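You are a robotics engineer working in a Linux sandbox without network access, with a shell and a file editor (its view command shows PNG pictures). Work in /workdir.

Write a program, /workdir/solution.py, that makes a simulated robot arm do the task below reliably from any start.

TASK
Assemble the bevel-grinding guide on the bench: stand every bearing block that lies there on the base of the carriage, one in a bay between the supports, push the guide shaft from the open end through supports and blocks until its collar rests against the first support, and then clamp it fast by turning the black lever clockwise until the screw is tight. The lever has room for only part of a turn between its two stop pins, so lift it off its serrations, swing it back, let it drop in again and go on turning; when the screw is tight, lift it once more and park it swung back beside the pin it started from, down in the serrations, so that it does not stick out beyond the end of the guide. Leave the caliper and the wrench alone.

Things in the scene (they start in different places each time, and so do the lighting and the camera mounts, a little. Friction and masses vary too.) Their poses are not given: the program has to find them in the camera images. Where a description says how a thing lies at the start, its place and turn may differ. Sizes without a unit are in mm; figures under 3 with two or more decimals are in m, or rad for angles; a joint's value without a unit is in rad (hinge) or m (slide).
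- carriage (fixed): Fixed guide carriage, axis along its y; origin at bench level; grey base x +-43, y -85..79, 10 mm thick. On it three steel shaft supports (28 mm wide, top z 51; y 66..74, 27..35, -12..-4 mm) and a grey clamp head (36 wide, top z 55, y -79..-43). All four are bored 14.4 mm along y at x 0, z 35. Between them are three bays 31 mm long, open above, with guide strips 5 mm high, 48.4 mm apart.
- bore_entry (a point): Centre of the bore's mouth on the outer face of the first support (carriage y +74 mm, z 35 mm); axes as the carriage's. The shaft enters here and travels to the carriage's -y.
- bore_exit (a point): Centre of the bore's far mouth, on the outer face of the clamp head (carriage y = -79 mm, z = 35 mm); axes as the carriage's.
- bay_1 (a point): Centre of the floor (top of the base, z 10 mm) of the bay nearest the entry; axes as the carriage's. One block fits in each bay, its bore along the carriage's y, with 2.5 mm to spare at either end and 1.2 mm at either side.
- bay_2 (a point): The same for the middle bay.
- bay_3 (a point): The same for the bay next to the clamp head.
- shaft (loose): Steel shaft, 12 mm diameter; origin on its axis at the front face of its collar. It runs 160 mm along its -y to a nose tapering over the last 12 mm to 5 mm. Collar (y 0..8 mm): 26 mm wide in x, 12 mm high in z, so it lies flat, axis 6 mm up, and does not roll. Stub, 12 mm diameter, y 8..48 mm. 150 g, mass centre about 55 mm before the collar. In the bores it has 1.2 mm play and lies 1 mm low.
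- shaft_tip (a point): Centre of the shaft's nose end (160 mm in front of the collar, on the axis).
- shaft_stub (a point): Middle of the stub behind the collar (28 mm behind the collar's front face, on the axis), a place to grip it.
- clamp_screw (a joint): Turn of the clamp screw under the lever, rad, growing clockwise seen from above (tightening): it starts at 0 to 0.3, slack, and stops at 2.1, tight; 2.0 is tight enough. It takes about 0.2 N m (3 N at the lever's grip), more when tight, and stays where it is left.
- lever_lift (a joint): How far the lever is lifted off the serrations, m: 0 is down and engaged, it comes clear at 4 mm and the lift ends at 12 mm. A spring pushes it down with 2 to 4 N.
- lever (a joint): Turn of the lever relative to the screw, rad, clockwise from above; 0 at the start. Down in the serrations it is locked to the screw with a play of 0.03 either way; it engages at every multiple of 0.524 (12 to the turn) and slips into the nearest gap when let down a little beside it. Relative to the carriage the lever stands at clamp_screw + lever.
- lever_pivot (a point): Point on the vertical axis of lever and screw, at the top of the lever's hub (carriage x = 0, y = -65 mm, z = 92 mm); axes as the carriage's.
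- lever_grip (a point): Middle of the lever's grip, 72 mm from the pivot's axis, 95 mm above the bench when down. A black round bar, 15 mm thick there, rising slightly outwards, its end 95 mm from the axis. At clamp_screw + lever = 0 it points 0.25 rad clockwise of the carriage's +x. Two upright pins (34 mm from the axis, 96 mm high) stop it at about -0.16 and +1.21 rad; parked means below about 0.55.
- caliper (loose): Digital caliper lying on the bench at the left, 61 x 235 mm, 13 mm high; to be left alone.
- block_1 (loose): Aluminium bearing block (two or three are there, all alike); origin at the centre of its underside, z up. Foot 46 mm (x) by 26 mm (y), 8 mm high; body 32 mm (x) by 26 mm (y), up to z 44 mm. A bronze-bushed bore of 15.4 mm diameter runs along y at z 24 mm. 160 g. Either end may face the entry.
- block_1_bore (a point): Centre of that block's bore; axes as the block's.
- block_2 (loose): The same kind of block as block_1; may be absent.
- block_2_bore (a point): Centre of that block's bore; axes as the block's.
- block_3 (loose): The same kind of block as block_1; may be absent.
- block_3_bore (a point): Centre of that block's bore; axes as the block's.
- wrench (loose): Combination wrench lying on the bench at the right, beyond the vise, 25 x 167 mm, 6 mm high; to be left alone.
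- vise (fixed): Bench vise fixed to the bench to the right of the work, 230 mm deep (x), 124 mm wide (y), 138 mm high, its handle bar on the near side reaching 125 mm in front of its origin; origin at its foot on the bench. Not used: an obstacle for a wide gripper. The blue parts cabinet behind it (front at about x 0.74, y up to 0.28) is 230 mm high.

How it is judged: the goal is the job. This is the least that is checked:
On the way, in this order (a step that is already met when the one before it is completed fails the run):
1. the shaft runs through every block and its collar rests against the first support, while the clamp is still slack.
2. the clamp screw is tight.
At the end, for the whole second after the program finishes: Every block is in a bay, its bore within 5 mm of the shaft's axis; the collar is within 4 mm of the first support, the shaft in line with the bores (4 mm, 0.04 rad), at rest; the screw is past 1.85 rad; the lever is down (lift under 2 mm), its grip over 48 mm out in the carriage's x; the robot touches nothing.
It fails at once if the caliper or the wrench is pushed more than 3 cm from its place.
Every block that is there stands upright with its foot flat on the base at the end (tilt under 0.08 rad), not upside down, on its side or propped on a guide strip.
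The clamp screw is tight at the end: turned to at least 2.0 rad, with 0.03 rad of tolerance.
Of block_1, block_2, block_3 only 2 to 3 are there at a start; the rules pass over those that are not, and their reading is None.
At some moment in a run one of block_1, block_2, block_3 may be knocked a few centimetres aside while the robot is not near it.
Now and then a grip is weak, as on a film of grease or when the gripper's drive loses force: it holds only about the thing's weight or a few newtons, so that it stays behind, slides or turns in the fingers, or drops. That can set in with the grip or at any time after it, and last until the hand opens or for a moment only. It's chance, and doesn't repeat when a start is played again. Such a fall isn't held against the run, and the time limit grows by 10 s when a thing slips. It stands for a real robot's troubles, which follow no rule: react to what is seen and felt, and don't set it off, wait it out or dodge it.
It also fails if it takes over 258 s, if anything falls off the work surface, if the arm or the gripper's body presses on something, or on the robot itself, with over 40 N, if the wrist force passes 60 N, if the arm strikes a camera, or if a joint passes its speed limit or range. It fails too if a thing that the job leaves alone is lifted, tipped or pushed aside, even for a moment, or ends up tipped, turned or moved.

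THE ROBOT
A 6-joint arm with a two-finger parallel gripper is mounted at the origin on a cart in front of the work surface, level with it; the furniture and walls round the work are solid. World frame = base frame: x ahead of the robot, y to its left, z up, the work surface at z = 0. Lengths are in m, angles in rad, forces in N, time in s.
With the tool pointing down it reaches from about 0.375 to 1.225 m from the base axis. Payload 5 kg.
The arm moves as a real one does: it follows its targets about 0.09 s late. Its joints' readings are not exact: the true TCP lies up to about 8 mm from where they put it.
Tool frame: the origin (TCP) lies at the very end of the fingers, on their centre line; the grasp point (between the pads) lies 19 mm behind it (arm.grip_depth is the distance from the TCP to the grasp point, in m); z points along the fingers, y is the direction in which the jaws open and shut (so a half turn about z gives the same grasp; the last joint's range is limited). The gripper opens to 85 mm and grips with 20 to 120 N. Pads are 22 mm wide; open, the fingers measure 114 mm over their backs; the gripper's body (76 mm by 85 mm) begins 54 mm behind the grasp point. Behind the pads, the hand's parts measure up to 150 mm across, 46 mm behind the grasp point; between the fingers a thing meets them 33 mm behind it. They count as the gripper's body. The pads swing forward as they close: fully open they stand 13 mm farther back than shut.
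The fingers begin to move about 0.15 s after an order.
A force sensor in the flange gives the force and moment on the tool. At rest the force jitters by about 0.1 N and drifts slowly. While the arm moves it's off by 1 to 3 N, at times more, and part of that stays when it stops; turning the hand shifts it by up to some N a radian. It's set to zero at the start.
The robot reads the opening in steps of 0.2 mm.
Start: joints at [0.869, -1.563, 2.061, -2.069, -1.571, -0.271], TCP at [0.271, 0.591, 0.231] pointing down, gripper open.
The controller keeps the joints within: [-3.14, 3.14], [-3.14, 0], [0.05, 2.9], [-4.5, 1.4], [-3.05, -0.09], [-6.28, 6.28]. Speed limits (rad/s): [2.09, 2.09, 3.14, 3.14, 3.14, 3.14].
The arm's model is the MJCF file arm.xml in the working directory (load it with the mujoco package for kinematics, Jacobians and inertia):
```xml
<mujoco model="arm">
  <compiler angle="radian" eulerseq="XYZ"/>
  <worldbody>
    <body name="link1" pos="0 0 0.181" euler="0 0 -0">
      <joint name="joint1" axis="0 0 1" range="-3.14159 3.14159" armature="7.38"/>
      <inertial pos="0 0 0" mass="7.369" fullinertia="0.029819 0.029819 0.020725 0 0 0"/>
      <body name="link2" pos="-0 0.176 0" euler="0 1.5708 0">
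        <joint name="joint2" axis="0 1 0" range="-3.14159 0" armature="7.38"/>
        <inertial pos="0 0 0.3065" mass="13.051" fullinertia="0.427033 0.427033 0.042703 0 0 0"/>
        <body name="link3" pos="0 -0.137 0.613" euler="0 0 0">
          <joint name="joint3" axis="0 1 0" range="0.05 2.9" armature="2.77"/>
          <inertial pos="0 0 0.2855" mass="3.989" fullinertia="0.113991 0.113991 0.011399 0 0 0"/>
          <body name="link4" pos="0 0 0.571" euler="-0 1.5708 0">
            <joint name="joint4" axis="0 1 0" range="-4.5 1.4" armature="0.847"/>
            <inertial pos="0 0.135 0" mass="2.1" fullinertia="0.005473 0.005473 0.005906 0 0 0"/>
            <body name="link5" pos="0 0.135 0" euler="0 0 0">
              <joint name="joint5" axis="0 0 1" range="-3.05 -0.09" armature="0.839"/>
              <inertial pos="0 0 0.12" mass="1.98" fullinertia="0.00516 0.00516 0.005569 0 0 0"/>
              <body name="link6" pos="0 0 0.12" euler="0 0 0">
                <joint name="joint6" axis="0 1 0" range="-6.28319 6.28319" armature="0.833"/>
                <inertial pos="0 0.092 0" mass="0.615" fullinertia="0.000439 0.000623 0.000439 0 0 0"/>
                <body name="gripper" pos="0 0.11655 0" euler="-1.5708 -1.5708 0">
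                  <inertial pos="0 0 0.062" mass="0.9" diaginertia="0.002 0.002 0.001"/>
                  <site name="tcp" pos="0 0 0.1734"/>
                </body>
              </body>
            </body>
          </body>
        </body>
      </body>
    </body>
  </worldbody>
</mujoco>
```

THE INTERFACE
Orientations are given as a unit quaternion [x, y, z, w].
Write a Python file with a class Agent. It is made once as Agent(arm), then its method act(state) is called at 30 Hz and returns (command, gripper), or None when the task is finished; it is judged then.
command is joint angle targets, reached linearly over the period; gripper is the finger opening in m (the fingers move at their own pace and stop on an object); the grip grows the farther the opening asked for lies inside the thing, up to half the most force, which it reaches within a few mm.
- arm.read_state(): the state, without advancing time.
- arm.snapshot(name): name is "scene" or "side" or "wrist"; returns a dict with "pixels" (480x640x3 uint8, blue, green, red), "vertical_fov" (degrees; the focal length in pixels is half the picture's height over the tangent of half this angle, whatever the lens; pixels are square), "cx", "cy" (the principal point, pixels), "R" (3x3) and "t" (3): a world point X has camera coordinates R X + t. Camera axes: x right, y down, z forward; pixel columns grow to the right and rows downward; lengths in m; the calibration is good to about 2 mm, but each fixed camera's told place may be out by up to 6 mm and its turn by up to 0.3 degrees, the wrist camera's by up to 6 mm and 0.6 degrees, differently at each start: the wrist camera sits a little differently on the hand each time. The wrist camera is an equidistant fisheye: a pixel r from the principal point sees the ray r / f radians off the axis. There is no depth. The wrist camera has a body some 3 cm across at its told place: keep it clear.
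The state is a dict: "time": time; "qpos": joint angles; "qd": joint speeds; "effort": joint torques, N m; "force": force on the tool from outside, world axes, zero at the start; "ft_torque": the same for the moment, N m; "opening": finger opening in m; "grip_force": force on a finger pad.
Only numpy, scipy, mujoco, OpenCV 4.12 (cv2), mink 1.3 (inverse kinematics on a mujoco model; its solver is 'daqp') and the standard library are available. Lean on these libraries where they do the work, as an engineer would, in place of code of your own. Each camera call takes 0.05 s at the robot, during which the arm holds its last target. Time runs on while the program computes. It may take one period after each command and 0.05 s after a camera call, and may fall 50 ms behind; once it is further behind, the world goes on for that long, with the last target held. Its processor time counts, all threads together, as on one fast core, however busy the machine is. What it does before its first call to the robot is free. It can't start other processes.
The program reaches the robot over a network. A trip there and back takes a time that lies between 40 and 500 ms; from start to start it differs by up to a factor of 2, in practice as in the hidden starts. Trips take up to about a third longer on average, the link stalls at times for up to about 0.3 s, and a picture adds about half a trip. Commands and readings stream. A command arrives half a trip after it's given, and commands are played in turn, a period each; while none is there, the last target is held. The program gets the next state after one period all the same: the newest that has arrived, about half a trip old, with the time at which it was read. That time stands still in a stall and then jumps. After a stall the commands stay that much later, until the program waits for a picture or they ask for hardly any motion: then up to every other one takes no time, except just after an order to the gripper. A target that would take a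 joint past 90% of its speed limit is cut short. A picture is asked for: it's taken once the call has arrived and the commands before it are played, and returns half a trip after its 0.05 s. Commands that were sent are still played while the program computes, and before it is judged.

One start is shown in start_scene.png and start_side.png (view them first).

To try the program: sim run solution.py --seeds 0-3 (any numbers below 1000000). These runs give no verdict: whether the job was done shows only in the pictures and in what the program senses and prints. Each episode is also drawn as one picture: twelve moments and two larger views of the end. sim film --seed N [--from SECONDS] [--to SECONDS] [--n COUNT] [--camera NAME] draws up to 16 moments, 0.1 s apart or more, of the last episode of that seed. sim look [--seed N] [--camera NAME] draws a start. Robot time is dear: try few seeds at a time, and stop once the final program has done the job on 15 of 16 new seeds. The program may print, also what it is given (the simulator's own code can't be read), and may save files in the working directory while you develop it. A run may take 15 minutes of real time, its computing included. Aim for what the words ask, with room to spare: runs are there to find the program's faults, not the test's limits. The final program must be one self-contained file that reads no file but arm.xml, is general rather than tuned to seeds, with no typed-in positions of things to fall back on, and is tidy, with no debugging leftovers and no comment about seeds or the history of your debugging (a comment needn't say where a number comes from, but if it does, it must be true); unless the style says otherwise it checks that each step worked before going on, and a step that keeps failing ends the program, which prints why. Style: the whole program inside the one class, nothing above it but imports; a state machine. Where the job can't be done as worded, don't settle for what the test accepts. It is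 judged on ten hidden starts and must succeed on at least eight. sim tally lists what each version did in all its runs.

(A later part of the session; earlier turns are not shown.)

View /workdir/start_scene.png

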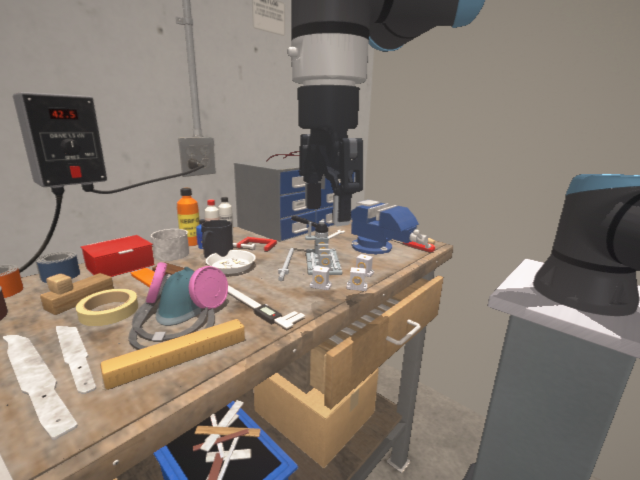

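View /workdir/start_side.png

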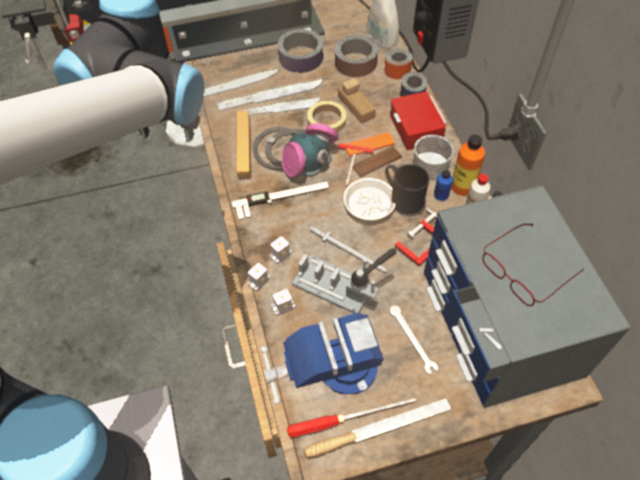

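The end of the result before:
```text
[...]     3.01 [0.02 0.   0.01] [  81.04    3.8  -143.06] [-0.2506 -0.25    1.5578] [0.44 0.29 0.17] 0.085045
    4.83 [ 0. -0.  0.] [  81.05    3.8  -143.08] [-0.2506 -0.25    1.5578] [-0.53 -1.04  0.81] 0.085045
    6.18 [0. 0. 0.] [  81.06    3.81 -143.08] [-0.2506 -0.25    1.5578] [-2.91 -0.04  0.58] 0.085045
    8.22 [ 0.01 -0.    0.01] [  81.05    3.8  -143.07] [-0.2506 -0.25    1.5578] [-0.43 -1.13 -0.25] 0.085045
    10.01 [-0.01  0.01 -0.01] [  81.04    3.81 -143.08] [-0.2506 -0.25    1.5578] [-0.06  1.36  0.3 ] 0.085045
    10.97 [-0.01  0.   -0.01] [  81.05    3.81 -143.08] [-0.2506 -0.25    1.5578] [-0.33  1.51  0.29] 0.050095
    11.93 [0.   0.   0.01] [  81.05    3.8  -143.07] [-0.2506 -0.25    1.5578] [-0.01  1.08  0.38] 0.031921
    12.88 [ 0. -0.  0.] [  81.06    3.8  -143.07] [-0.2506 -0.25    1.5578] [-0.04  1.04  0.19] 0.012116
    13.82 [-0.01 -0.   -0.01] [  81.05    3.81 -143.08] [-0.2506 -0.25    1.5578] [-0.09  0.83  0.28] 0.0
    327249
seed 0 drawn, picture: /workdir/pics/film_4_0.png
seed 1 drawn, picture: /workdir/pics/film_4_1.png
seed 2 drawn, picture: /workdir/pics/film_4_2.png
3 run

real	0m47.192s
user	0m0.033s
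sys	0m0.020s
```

```bash
cd /workdir; python3 -c "
import cv2,numpy as np,pickle
o,l=pickle.load(open('data/e1_327249.pkl','rb'))
c=[x['pixels'] for x in o[1:]]
cv2.imwrite('m.png',np.vstack([np.hstack(c[:3]),np.hstack(c[3:6]),np.hstack(c[7:10])]))
cv2.imwrite('m2.png',cv2.resize(c[5],None,fx=2.5,fy=2.5,interpolation=cv2.INTER_CUBIC))"
```

View /workdir/m.png

View /workdir/m2.png

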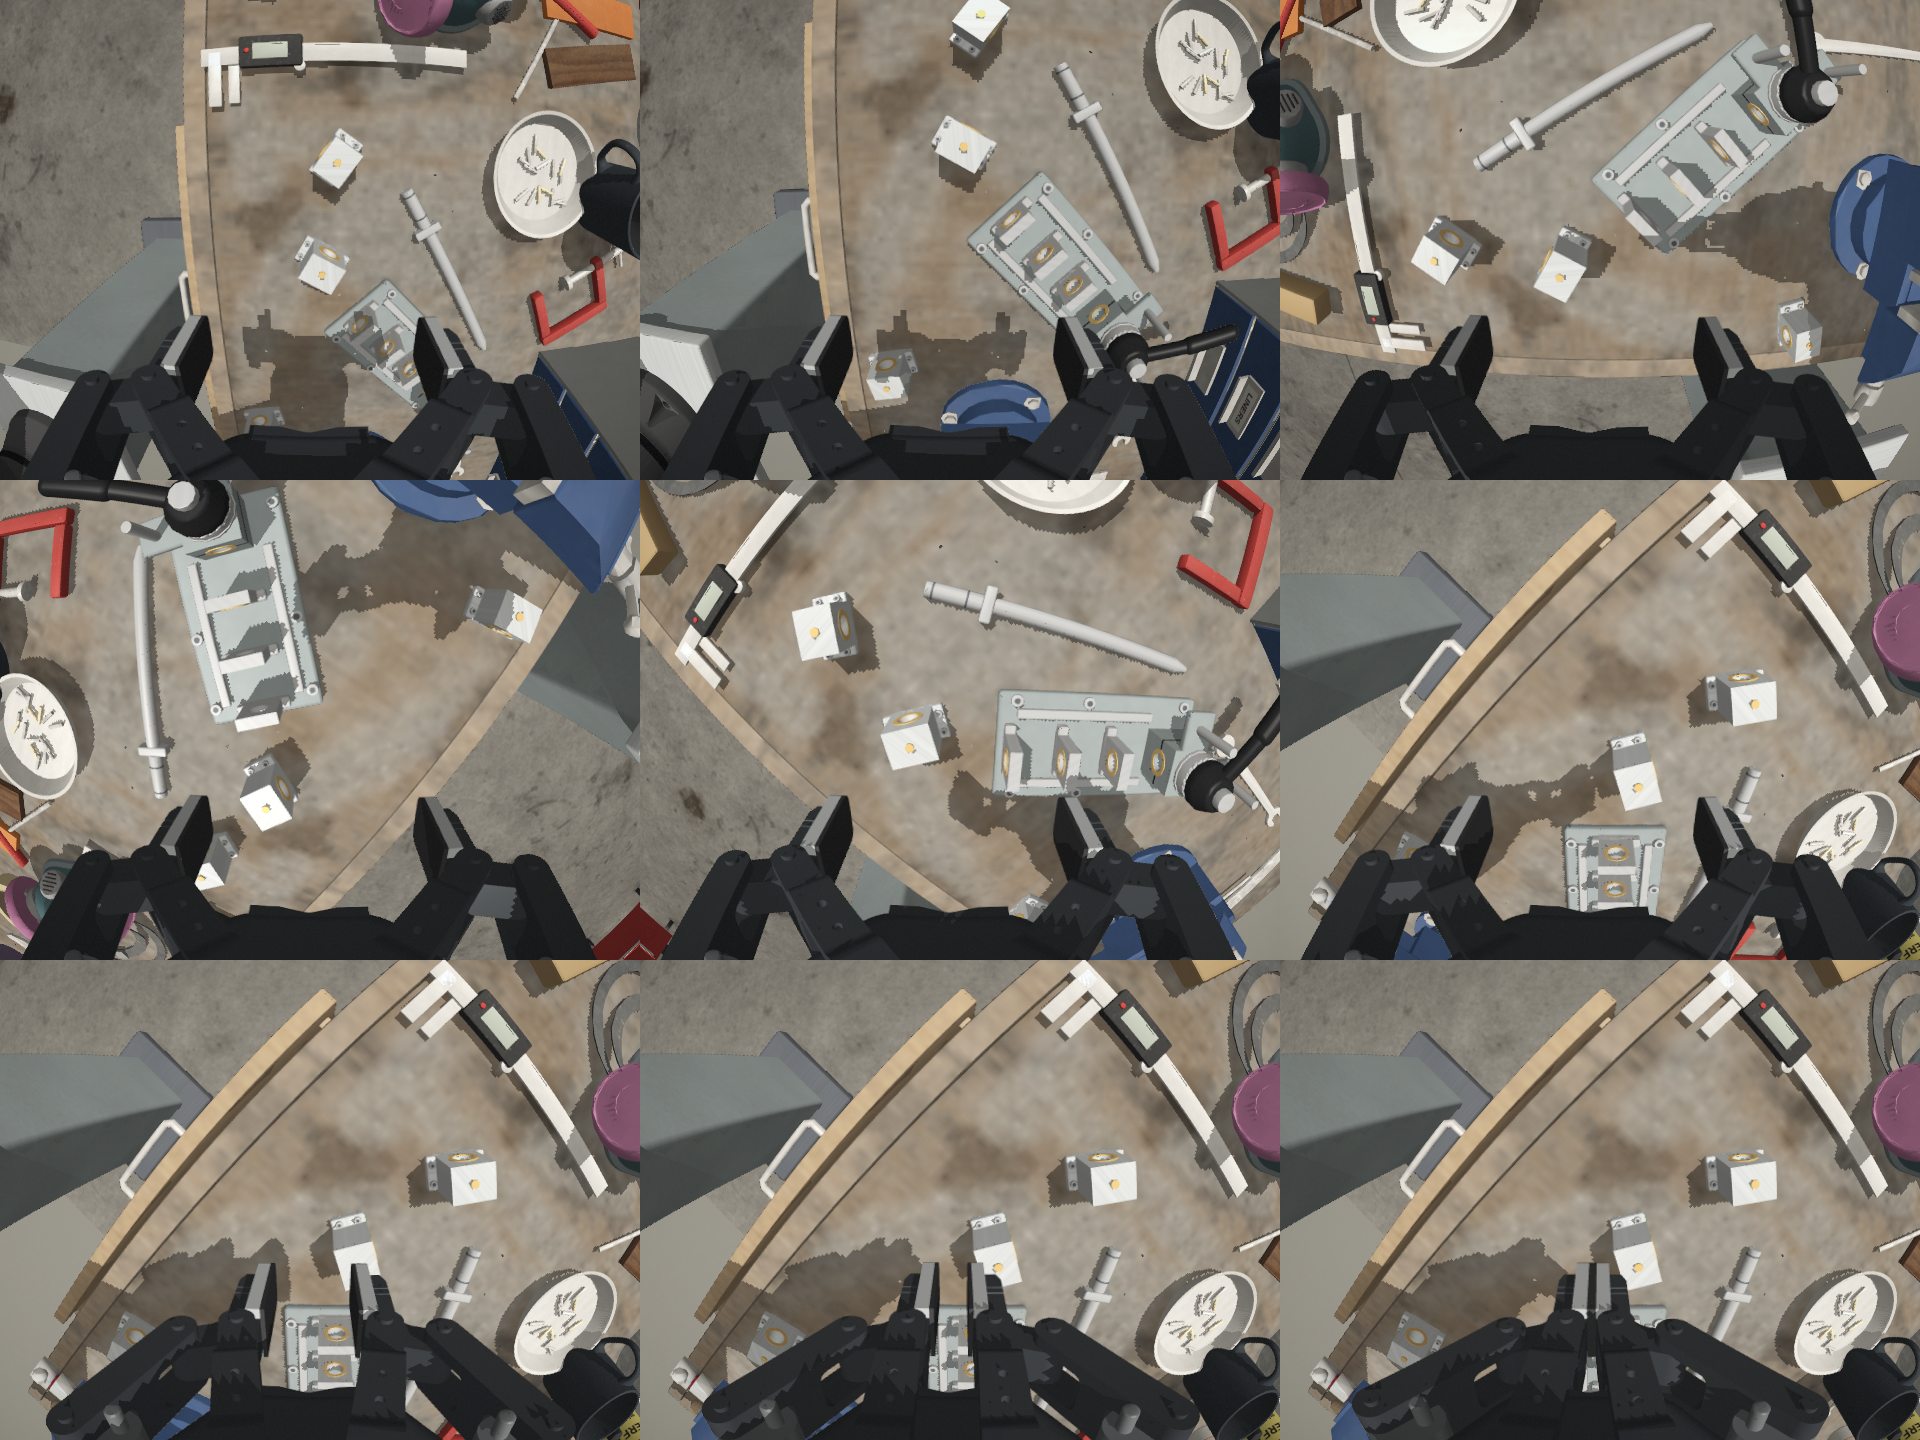

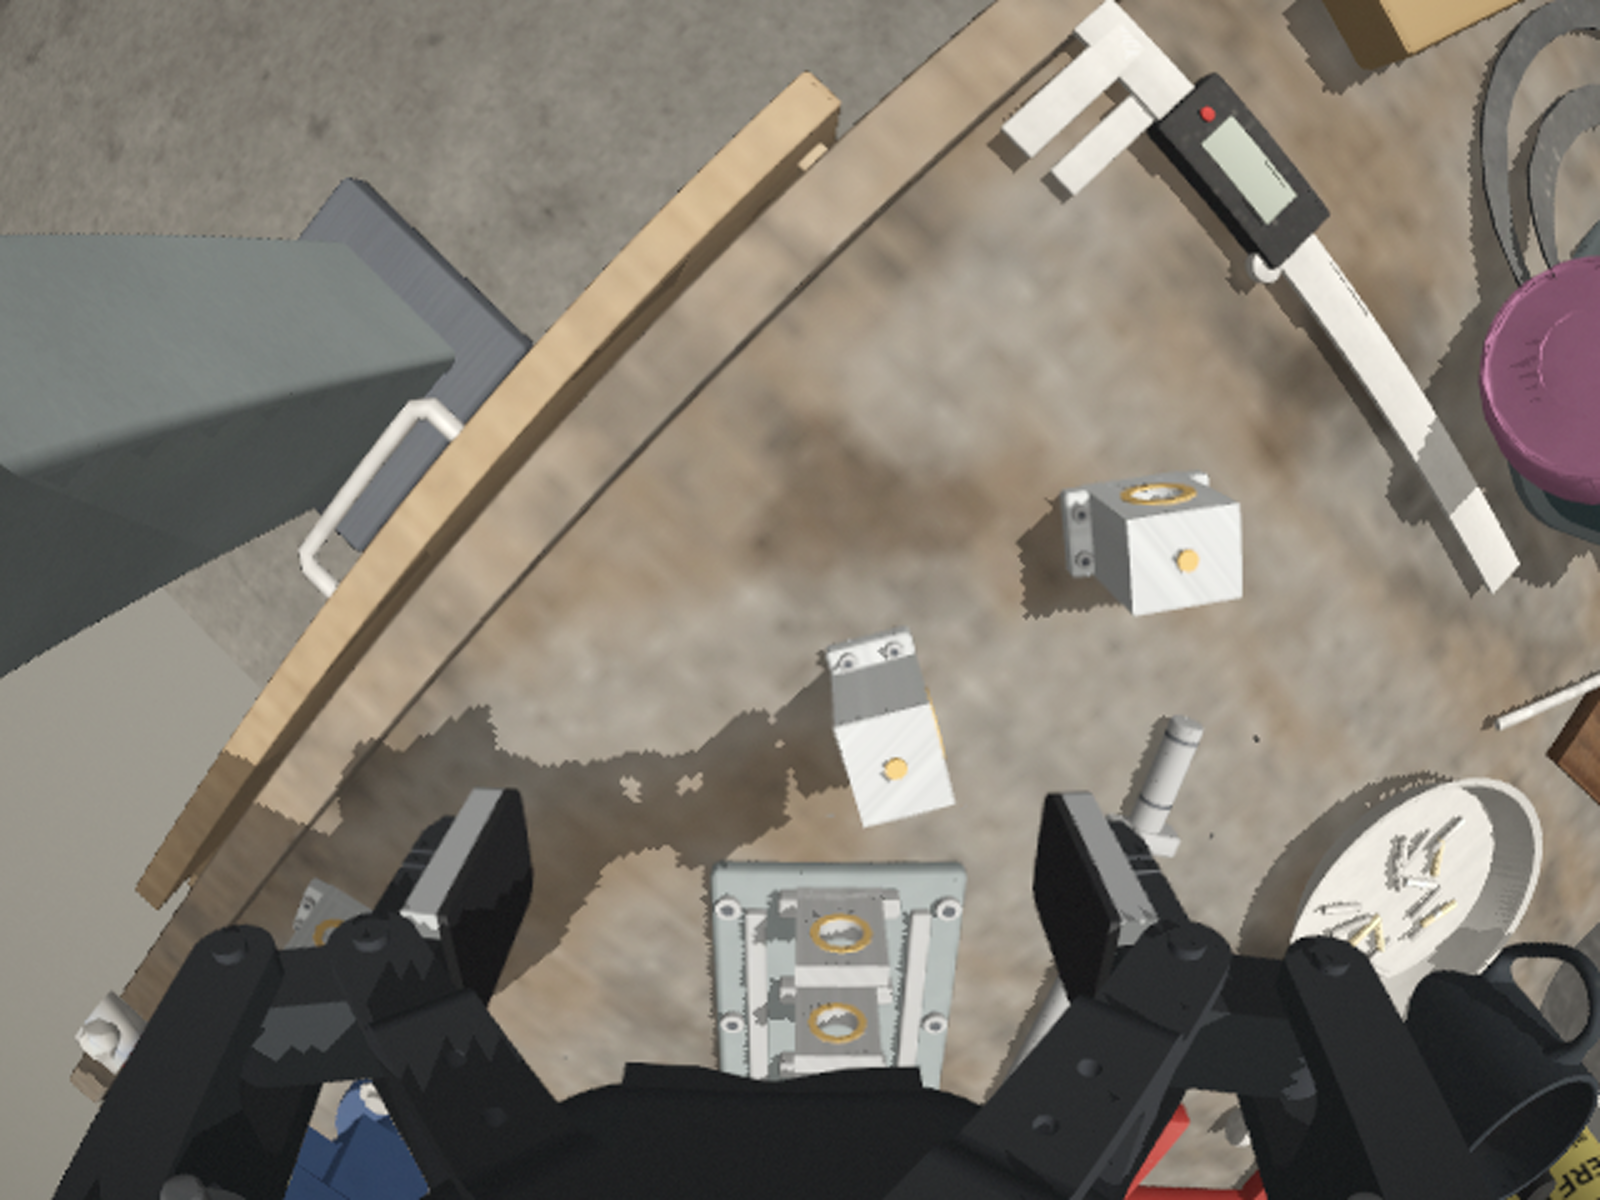

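```bash
cd /workdir; cat > dev/ba.py <<'E'
import numpy as np,cv2,pickle,mujoco,time,sys,itertools
from scipy.spatial.transform import Rotation as Rot
from scipy.optimize import least_squares
np.set_printoptions(precision=2,suppress=True,linewidth=150)
cv2.setNumThreads(1)
m=mujoco.MjModel.from_xml_path('arm.xml');d=mujoco.MjData(m)
def fk(q):
    d.qpos[:]=q;mujoco.mj_kinematics(m,d);T=np.eye(4);T[:3,:3]=d.site_xmat[0].reshape(3,3);T[:3,3]=d.site_xpos[0];return T
def se(x):
    T=np.eye(4);T[:3,:3]=Rot.from_rotvec(x[3:6]).as_matrix();T[:3,3]=x[:3];return T
def run(V,free=False,verbose=True):
    c=V[0];f=240/np.tan(np.radians(c['vertical_fov'])/2);pp=np.array([c['cx'],c['cy']])
    T=np.eye(4);T[:3,:3]=c['R'].T;T[:3,3]=-c['R'].T@c['t'];M=np.linalg.inv(fk(c['st']['qpos']))@T
    def cam(v,x): return se(np.r_[0,0,x[12],x[13],x[14],0])@fk(v['st']['qpos']+x[6:12])@M@se(x[:6])
    def proj(T,P,x):
        P=(P-T[:3,3])@T[:3,:3];r=np.hypot(P[...,0],P[...,1]);return P[...,:2]*(f*(1+x[15])*np.arctan2(r,P[...,2])/r)[...,None]+pp+x[16:18]*1e3
    def back(T,u,x):
        a=(u-pp-x[16:18]*1e3)/(f*(1+x[15]));r=np.linalg.norm(a,axis=1);D=np.c_[a*(np.sin(r)/r)[:,None],np.cos(r)]@T[:3,:3].T
        return (T[:3,3]-D*(T[2,3]/D[:,2:]))[:,:2]
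    s=.0007;X,Y=np.meshgrid(np.arange(.34,.74,s),np.arange(.14,.62,s));G=np.stack([X,Y,0*X],-1)
    sig=np.r_[[.004]*3,[.007]*3,[.003]*6,.003,.002,.002,.005 if free else 1e-6,[.001 if free else 1e-6]*2]
    x=np.zeros(18)
    for it,(lev,sc) in enumerate([(3,.002),(2,.0005),(0,.0002)]):
        t=time.time()
        C=[cam(v,x) for v in V];O=[];K=[]
        for v,T in zip(V,C):
            u=proj(T,G,x).astype('f4');im=v['pixels']
            g=np.log(cv2.remap(cv2.cvtColor(im,cv2.COLOR_BGR2GRAY).astype('f4'),u,None,cv2.INTER_LINEAR)+10)
            h=cv2.GaussianBlur(g,(0,0),1)-cv2.GaussianBlur(g,(0,0),8 if lev==3 else 4)
            O.append((128+127*np.tanh(h*12)).astype('u1'))
            ok=((im[...,2]>im[...,0]*1.05)&(im.max(2)>60)).astype('u1');ok[370:]=0
            ok=cv2.remap(ok,u,None,cv2.INTER_NEAREST);K.append((cv2.blur(ok.astype('f4'),(25,25))>.95).astype('u1'))
        Ms=[]
        for i,j in itertools.combinations(range(len(V)),2):
            a=cv2.goodFeaturesToTrack(O[i],120,.01,14,mask=K[i]&K[j],blockSize=11)
            if a is None: continue
            b,st,er=cv2.calcOpticalFlowPyrLK(O[i],O[j],a,None,winSize=(25,25),maxLevel=lev)
            k=(st[:,0]>0)&(er[:,0]<12)
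            if k.sum()<3: continue
            W=lambda a:np.c_[a[k,0]*s+[.34,.14],np.zeros(k.sum())]
            Ms.append((i,j,proj(C[i],W(a),x),proj(C[j],W(b),x)))
        def res(z):
            x=z*sig;C=[cam(v,x) for v in V]
            return np.concatenate([(back(C[i],a,x)-back(C[j],b,x)).ravel()/sc for i,j,a,b in Ms]+[z*.5])
        r=least_squares(res,x/sig,loss='cauchy',max_nfev=15);x=r.x*sig
        e=r.fun[:-18]*sc*1e3
        if verbose or it==2: print(len(e)//2,'med',np.median(abs(e)).round(3),x*1e3,round(time.time()-t,2))
    if verbose:
        print('sd',np.sqrt(np.diag(np.linalg.inv(r.jac.T@r.jac)))*sig*1e3)
        C=[cam(v,x) for v in V]
        print([(i,j,len(a),*np.median(back(C[i],a,x)-back(C[j],b,x),0).__mul__(1e3).round(2).tolist()) for i,j,a,b in Ms])
        cv2.imwrite('m.png',np.vstack([np.hstack([o*k for o,k in zip(O[:3],K)]),np.hstack(O[3:6])]))
    return x,M
if __name__=='__main__':
    o,l=pickle.load(open('data/e1_327249.pkl','rb'))
    run(o[1:7]);run(o[1:7],True)
E
OMP_NUM_THREADS=1 python3 dev/ba.py
```

View /workdir/m.png

```text
709 med 0.079 [-1.76 -3.79 -1.05  0.16 -2.24 -9.88  0.03  3.04  3.31  4.42  1.41 -1.15 -0.01 -1.44  0.69  0.    0.   -0.  ] 1.02
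798 med 0.087 [ -1.83  -3.9   -0.94  -0.03  -2.05 -10.5    0.11   3.76   2.55   5.13   1.69  -1.19   0.03  -1.52   0.06  -0.    -0.    -0.  ] 0.73
840 med 0.086 [ -1.82  -4.07  -0.52  -0.12  -2.06 -10.45   0.46   2.88   2.93   4.93   1.94  -1.17   0.31  -1.69   0.28  -0.    -0.    -0.  ] 0.79
sd [0.53 1.52 4.6  0.16 1.95 5.87 5.94 1.26 0.44 0.33 0.3  6.18 4.84 0.55 0.87 0.   0.   0.  ]
[(0, 1, 54, -0.0, -0.06), (0, 2, 50, 0.06, -0.09), (0, 3, 31, -0.01, -0.05), (0, 4, 53, 0.05, -0.01), (0, 5, 40, 0.08, -0.14), (1, 2, 66, 0.03, -0.0), (1, 3, 46, -0.05, -0.01), (1, 4, 69, 0.01, 0.04), (1, 5, 65, 0.05, -0.06), (2, 3, 58, -0.07, 0.06), (2, 4, 84, -0.02, 0.07), (2, 5, 49, 0.0, 0.02), (3, 4, 70, 0.03, -0.01), (3, 5, 48, 0.15, -0.09), (4, 5, 57, 0.01, -0.05)]
709 med 0.083 [-1.77 -3.93 -1.43 -0.16 -1.81 -9.91  0.03  3.2   3.42  4.02  1.57 -1.18  0.18 -1.46  0.58  1.44  0.15 -0.  ] 0.89
807 med 0.096 [ -1.79  -3.73  -1.31   2.72  -2.14 -10.42   0.04   3.22   2.46   5.25   1.59  -1.17   0.01  -2.44   1.62  -1.32   0.01  -1.08] 0.7
854 med 0.085 [ -1.86  -3.94  -0.97   1.3   -2.31 -10.57   0.3    2.71   2.66   5.15   1.95  -1.18   0.02  -2.19   1.    -0.66  -0.13  -0.58] 0.8
sd [0.53 1.52 4.61 0.48 2.03 5.88 5.92 1.28 0.45 0.34 0.31 6.19 4.86 0.58 0.93 0.5  0.24 0.2 ]
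[(0, 1, 57, 0.0, -0.07), (0, 2, 48, 0.06, -0.08), (0, 3, 35, -0.02, -0.04), (0, 4, 58, 0.05, -0.0), (0, 5, 42, 0.07, -0.14), (1, 2, 63, 0.0, 0.0), (1, 3, 42, -0.06, -0.01), (1, 4, 73, 0.01, 0.03), (1, 5, 67, 0.07, -0.05), (2, 3, 62, -0.06, 0.05), (2, 4, 83, -0.02, 0.09), (2, 5, 49, -0.02, 0.04), (3, 4, 70, 0.04, -0.01), (3, 5, 49, 0.11, -0.08), (4, 5, 56, 0.01, -0.06)]
```

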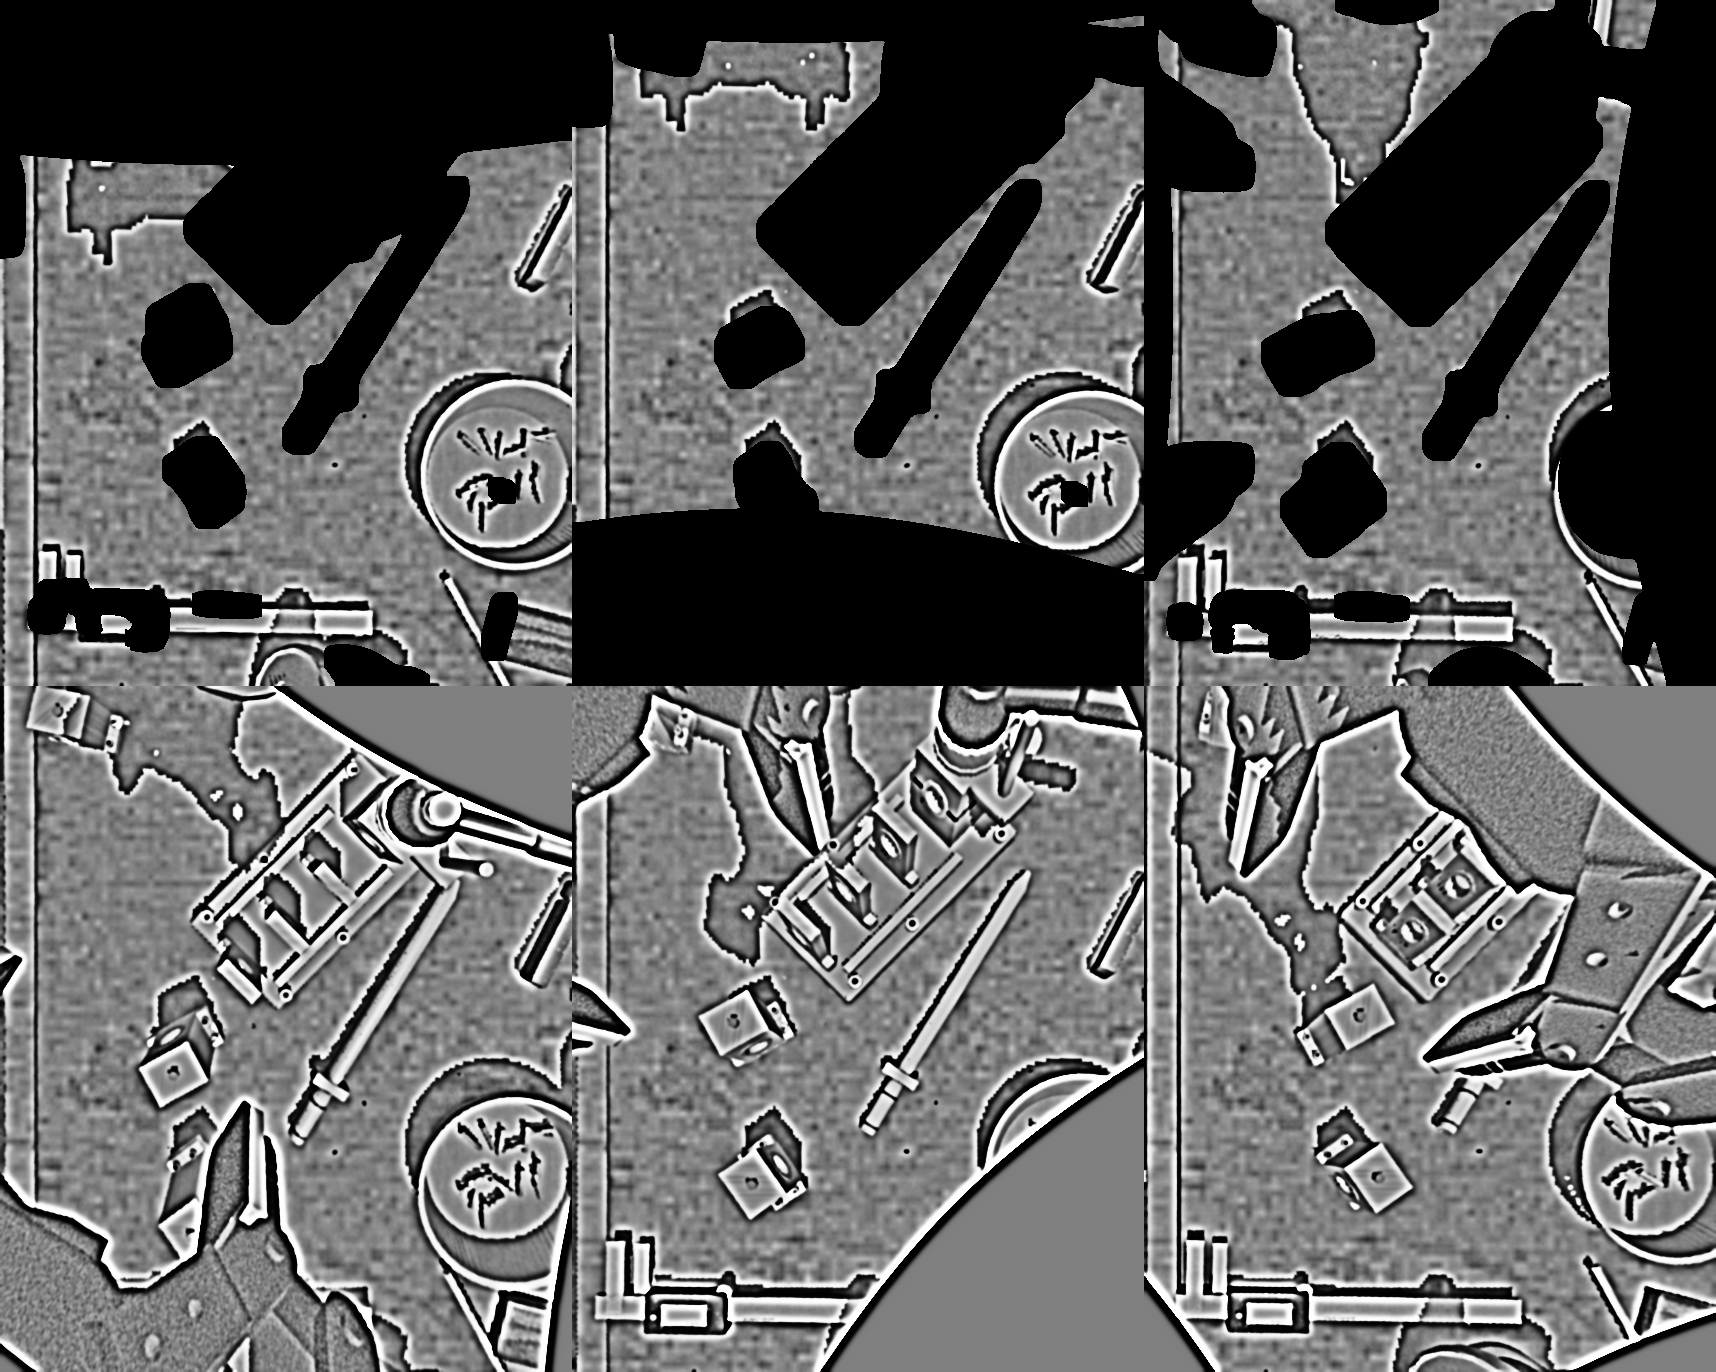

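```bash
cd /workdir; cat > dev/e2.py <<'E'
import numpy as np, mujoco, pickle, mink, os, time
from scipy.spatial.transform import Rotation as Rot
class Agent:
    def __init__(s, arm):
        s.arm=arm
        s.m=mujoco.MjModel.from_xml_path('arm.xml'); s.d=mujoco.MjData(s.m)
        s.cfg=mink.Configuration(s.m); s.task=mink.FrameTask('tcp','site',1.,1.)
        s.g=s.run(); s.log=[]
    def fk(s,q):
        s.d.qpos[:]=q; mujoco.mj_kinematics(s.m,s.d)
        return s.d.site_xpos[0].copy(),s.d.site_xmat[0].reshape(3,3).copy()
    def ik(s,x):
        T=np.eye(4);T[:3,:3]=Rot.from_euler('ZYX',x[3:]+[0,0,np.pi]).as_matrix();T[:3,3]=x[:3]
        s.task.set_target(mink.SE3.from_matrix(T))
        for _ in range(2): s.cfg.integrate_inplace(mink.solve_ik(s.cfg,[s.task],1.,'daqp',1e-9),1.)
        return s.cfg.q.copy()
    def move(s,x):
        x=np.array(x);d=x-s.x;T=max(np.linalg.norm(d[:3])/.2,abs(d[3])/1.1,np.linalg.norm(d[4:])/.45,.6);n=int(T*30)
        for i in range(1,n+1):
            u=i/n;u=u**3*(10-15*u+6*u*u)
            yield s.ik(s.x+d*u)
        s.x=x
        for i in range(10): yield s.cfg.q.copy()
    def run(s):
        s.cfg.update(s.st['qpos']); p,R=s.fk(s.st['qpos']); s.x=np.r_[p,np.arctan2(R[1,0],R[0,0]),0,0]; s.grip=.085
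        o=[dict(s.arm.snapshot('side')),dict(s.arm.snapshot('scene'))]
        for x in [(.46,.42,.18,2.1,0,0),(.48,.31,.18,1.3,-.3,0),(.47,.40,.17,.5,0,.3),(.44,.29,.18,-.2,0,-.3),(.42,.27,.18,-1.0,.15,0),(.47,.38,.16,-1.0,-.3,0)]:
            yield from s.move(x)
            c=dict(s.arm.snapshot('wrist')); st=s.arm.read_state(); c['st']=st; c['cmd']=x; o.append(c)
            p,R=s.fk(st['qpos']);C=-c['R'].T@c['t']
            print(round(st['time'],2),np.round((p-s.x[:3])*1e3,2),np.round(R.T@(C-p)*1e3,2),st['force'].round(2))
        n=int(o[0]['pixels'].sum())
        pickle.dump((o,s.log),open('data/e2_%d.pkl'%n,'wb')); print('file',n)
    def act(s,st):
        s.st=st
        q=next(s.g,None)
        s.log.append((st,q,s.grip))
        return None if q is None else (q,s.grip)
E
sim run dev/e2.py --seeds 0-5 > out.txt; grep -v '^    [0-9]' out.txt; head -10 out.txt; i=0; for n in $(grep 'file' out.txt | awk '{print $2}'); do mv data/e2_$n.pkl data/s$i.pkl; i=$((i+1)); done
cat > dev/t.py <<'E'
from ba import *
rows=[]
for i in range(6):
    o,l=pickle.load(open(f'data/s{i}.pkl','rb'))
    run(o[2:],verbose=False)
    rows.append([c['pixels'] for c in o[2:]])
cv2.imwrite('m.png',np.vstack([np.hstack(rows[1][:3]),np.hstack(rows[1][3:]),np.hstack([rows[3][4],rows[4][4],rows[5][5]])]))
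E
OMP_NUM_THREADS=1 python3 dev/t.py
```

View /workdir/m.png

```text
seed 0: ran (10.47 s)
  peaks (forces smoothed over 0.04 s; joint_speed as a share of its limit): {'wrist_N': 2.48, 'joint_speed': 0.64}
  printed:
    file 113101278
seed 1: ran (10.23 s)
  peaks (forces smoothed over 0.04 s; joint_speed as a share of its limit): {'wrist_N': 2.44, 'joint_speed': 0.63}
  printed:
    file 119984959
seed 2: ran (10.17 s)
  peaks (forces smoothed over 0.04 s; joint_speed as a share of its limit): {'wrist_N': 2.44, 'joint_speed': 0.63}
  printed:
    file 120379462
seed 3: ran (10.54 s)
  peaks (forces smoothed over 0.04 s; joint_speed as a share of its limit): {'wrist_N': 2.48, 'joint_speed': 0.64}
  printed:
    file 105795999
seed 4: ran (10.25 s)
  peaks (forces smoothed over 0.04 s; joint_speed as a share of its limit): {'wrist_N': 2.45, 'joint_speed': 0.64}
  printed:
    file 104971657
seed 5: ran (10.64 s)
  peaks (forces smoothed over 0.04 s; joint_speed as a share of its limit): {'wrist_N': 2.43, 'joint_speed': 0.62}
  printed:
    file 114173521
seed 0 drawn, picture: /workdir/pics/film_10_0.png
seed 1 drawn, picture: /workdir/pics/film_10_1.png
seed 2 drawn, picture: /workdir/pics/film_10_2.png
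seed 3 drawn, picture: /workdir/pics/film_10_3.png
seed 4 drawn, picture: /workdir/pics/film_10_4.png
seed 5 drawn, picture: /workdir/pics/film_10_5.png
6 run
seed 0: ran (10.47 s)
  peaks (forces smoothed over 0.04 s; joint_speed as a share of its limit): {'wrist_N': 2.48, 'joint_speed': 0.64}
  printed:
    2.02 [0.02 0.   0.01] [  81.04    3.79 -143.07] [-6.16 -0.8  -0.54]
    3.23 [ 0.01 -0.    0.01] [  81.03    3.81 -143.08] [-0.72  0.47  1.65]
    4.65 [-0.   -0.   -0.01] [  81.05    3.8  -143.09] [ 3.66 -2.08 -0.21]
    6.47 [ 0.    0.01 -0.01] [  81.05    3.81 -143.09] [ 5.27 -5.09 -0.85]
    7.69 [-0.   -0.01  0.  ] [  81.05    3.8  -143.1 ] [  4.32 -10.56  -1.36]
    9.14 [-0.    0.02  0.01] [  81.05    3.8  -143.06] [  3.18 -10.84   2.05]
    file 113101278
990 med 0.073 [-3.87 -3.13  1.29  1.66  8.14  0.57 -1.17  5.58  3.05  3.89  0.63 -0.39 -0.07 -0.56 -0.72  0.   -0.   -0.  ] 0.71
497 med 0.099 [ 2.69 -1.9   0.76  2.64  2.71 -1.   -1.98  7.37  2.73  3.51  0.57 -0.22  0.77 -0.02 -0.16  0.   -0.   -0.  ] 0.76
907 med 0.072 [-1.69 -4.   -1.37 -0.3  -2.53 -9.26 -0.1   6.76  1.74  4.29  0.2  -1.09  0.1   0.01 -0.79  0.   -0.   -0.  ] 0.76
703 med 0.07 [-1.89  0.24  2.94  2.86  5.24 -2.52 -0.19  6.08  1.76  4.88  0.47 -0.78 -0.39 -0.17 -0.91  0.   -0.   -0.  ] 0.9
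692 med 0.072 [-1.09  2.94 -3.78  2.91  1.52  1.15 -0.98  6.09  2.24  4.63  0.31  0.07 -0.5   0.06 -1.3   0.   -0.   -0.  ] 0.78
730 med 0.081 [-2.66  4.89 -0.89 -0.53  0.94 -8.27  0.73  5.75  2.94  3.89  0.5  -1.27 -0.19 -0.17 -0.63  0.   -0.   -0.  ] 0.66
```

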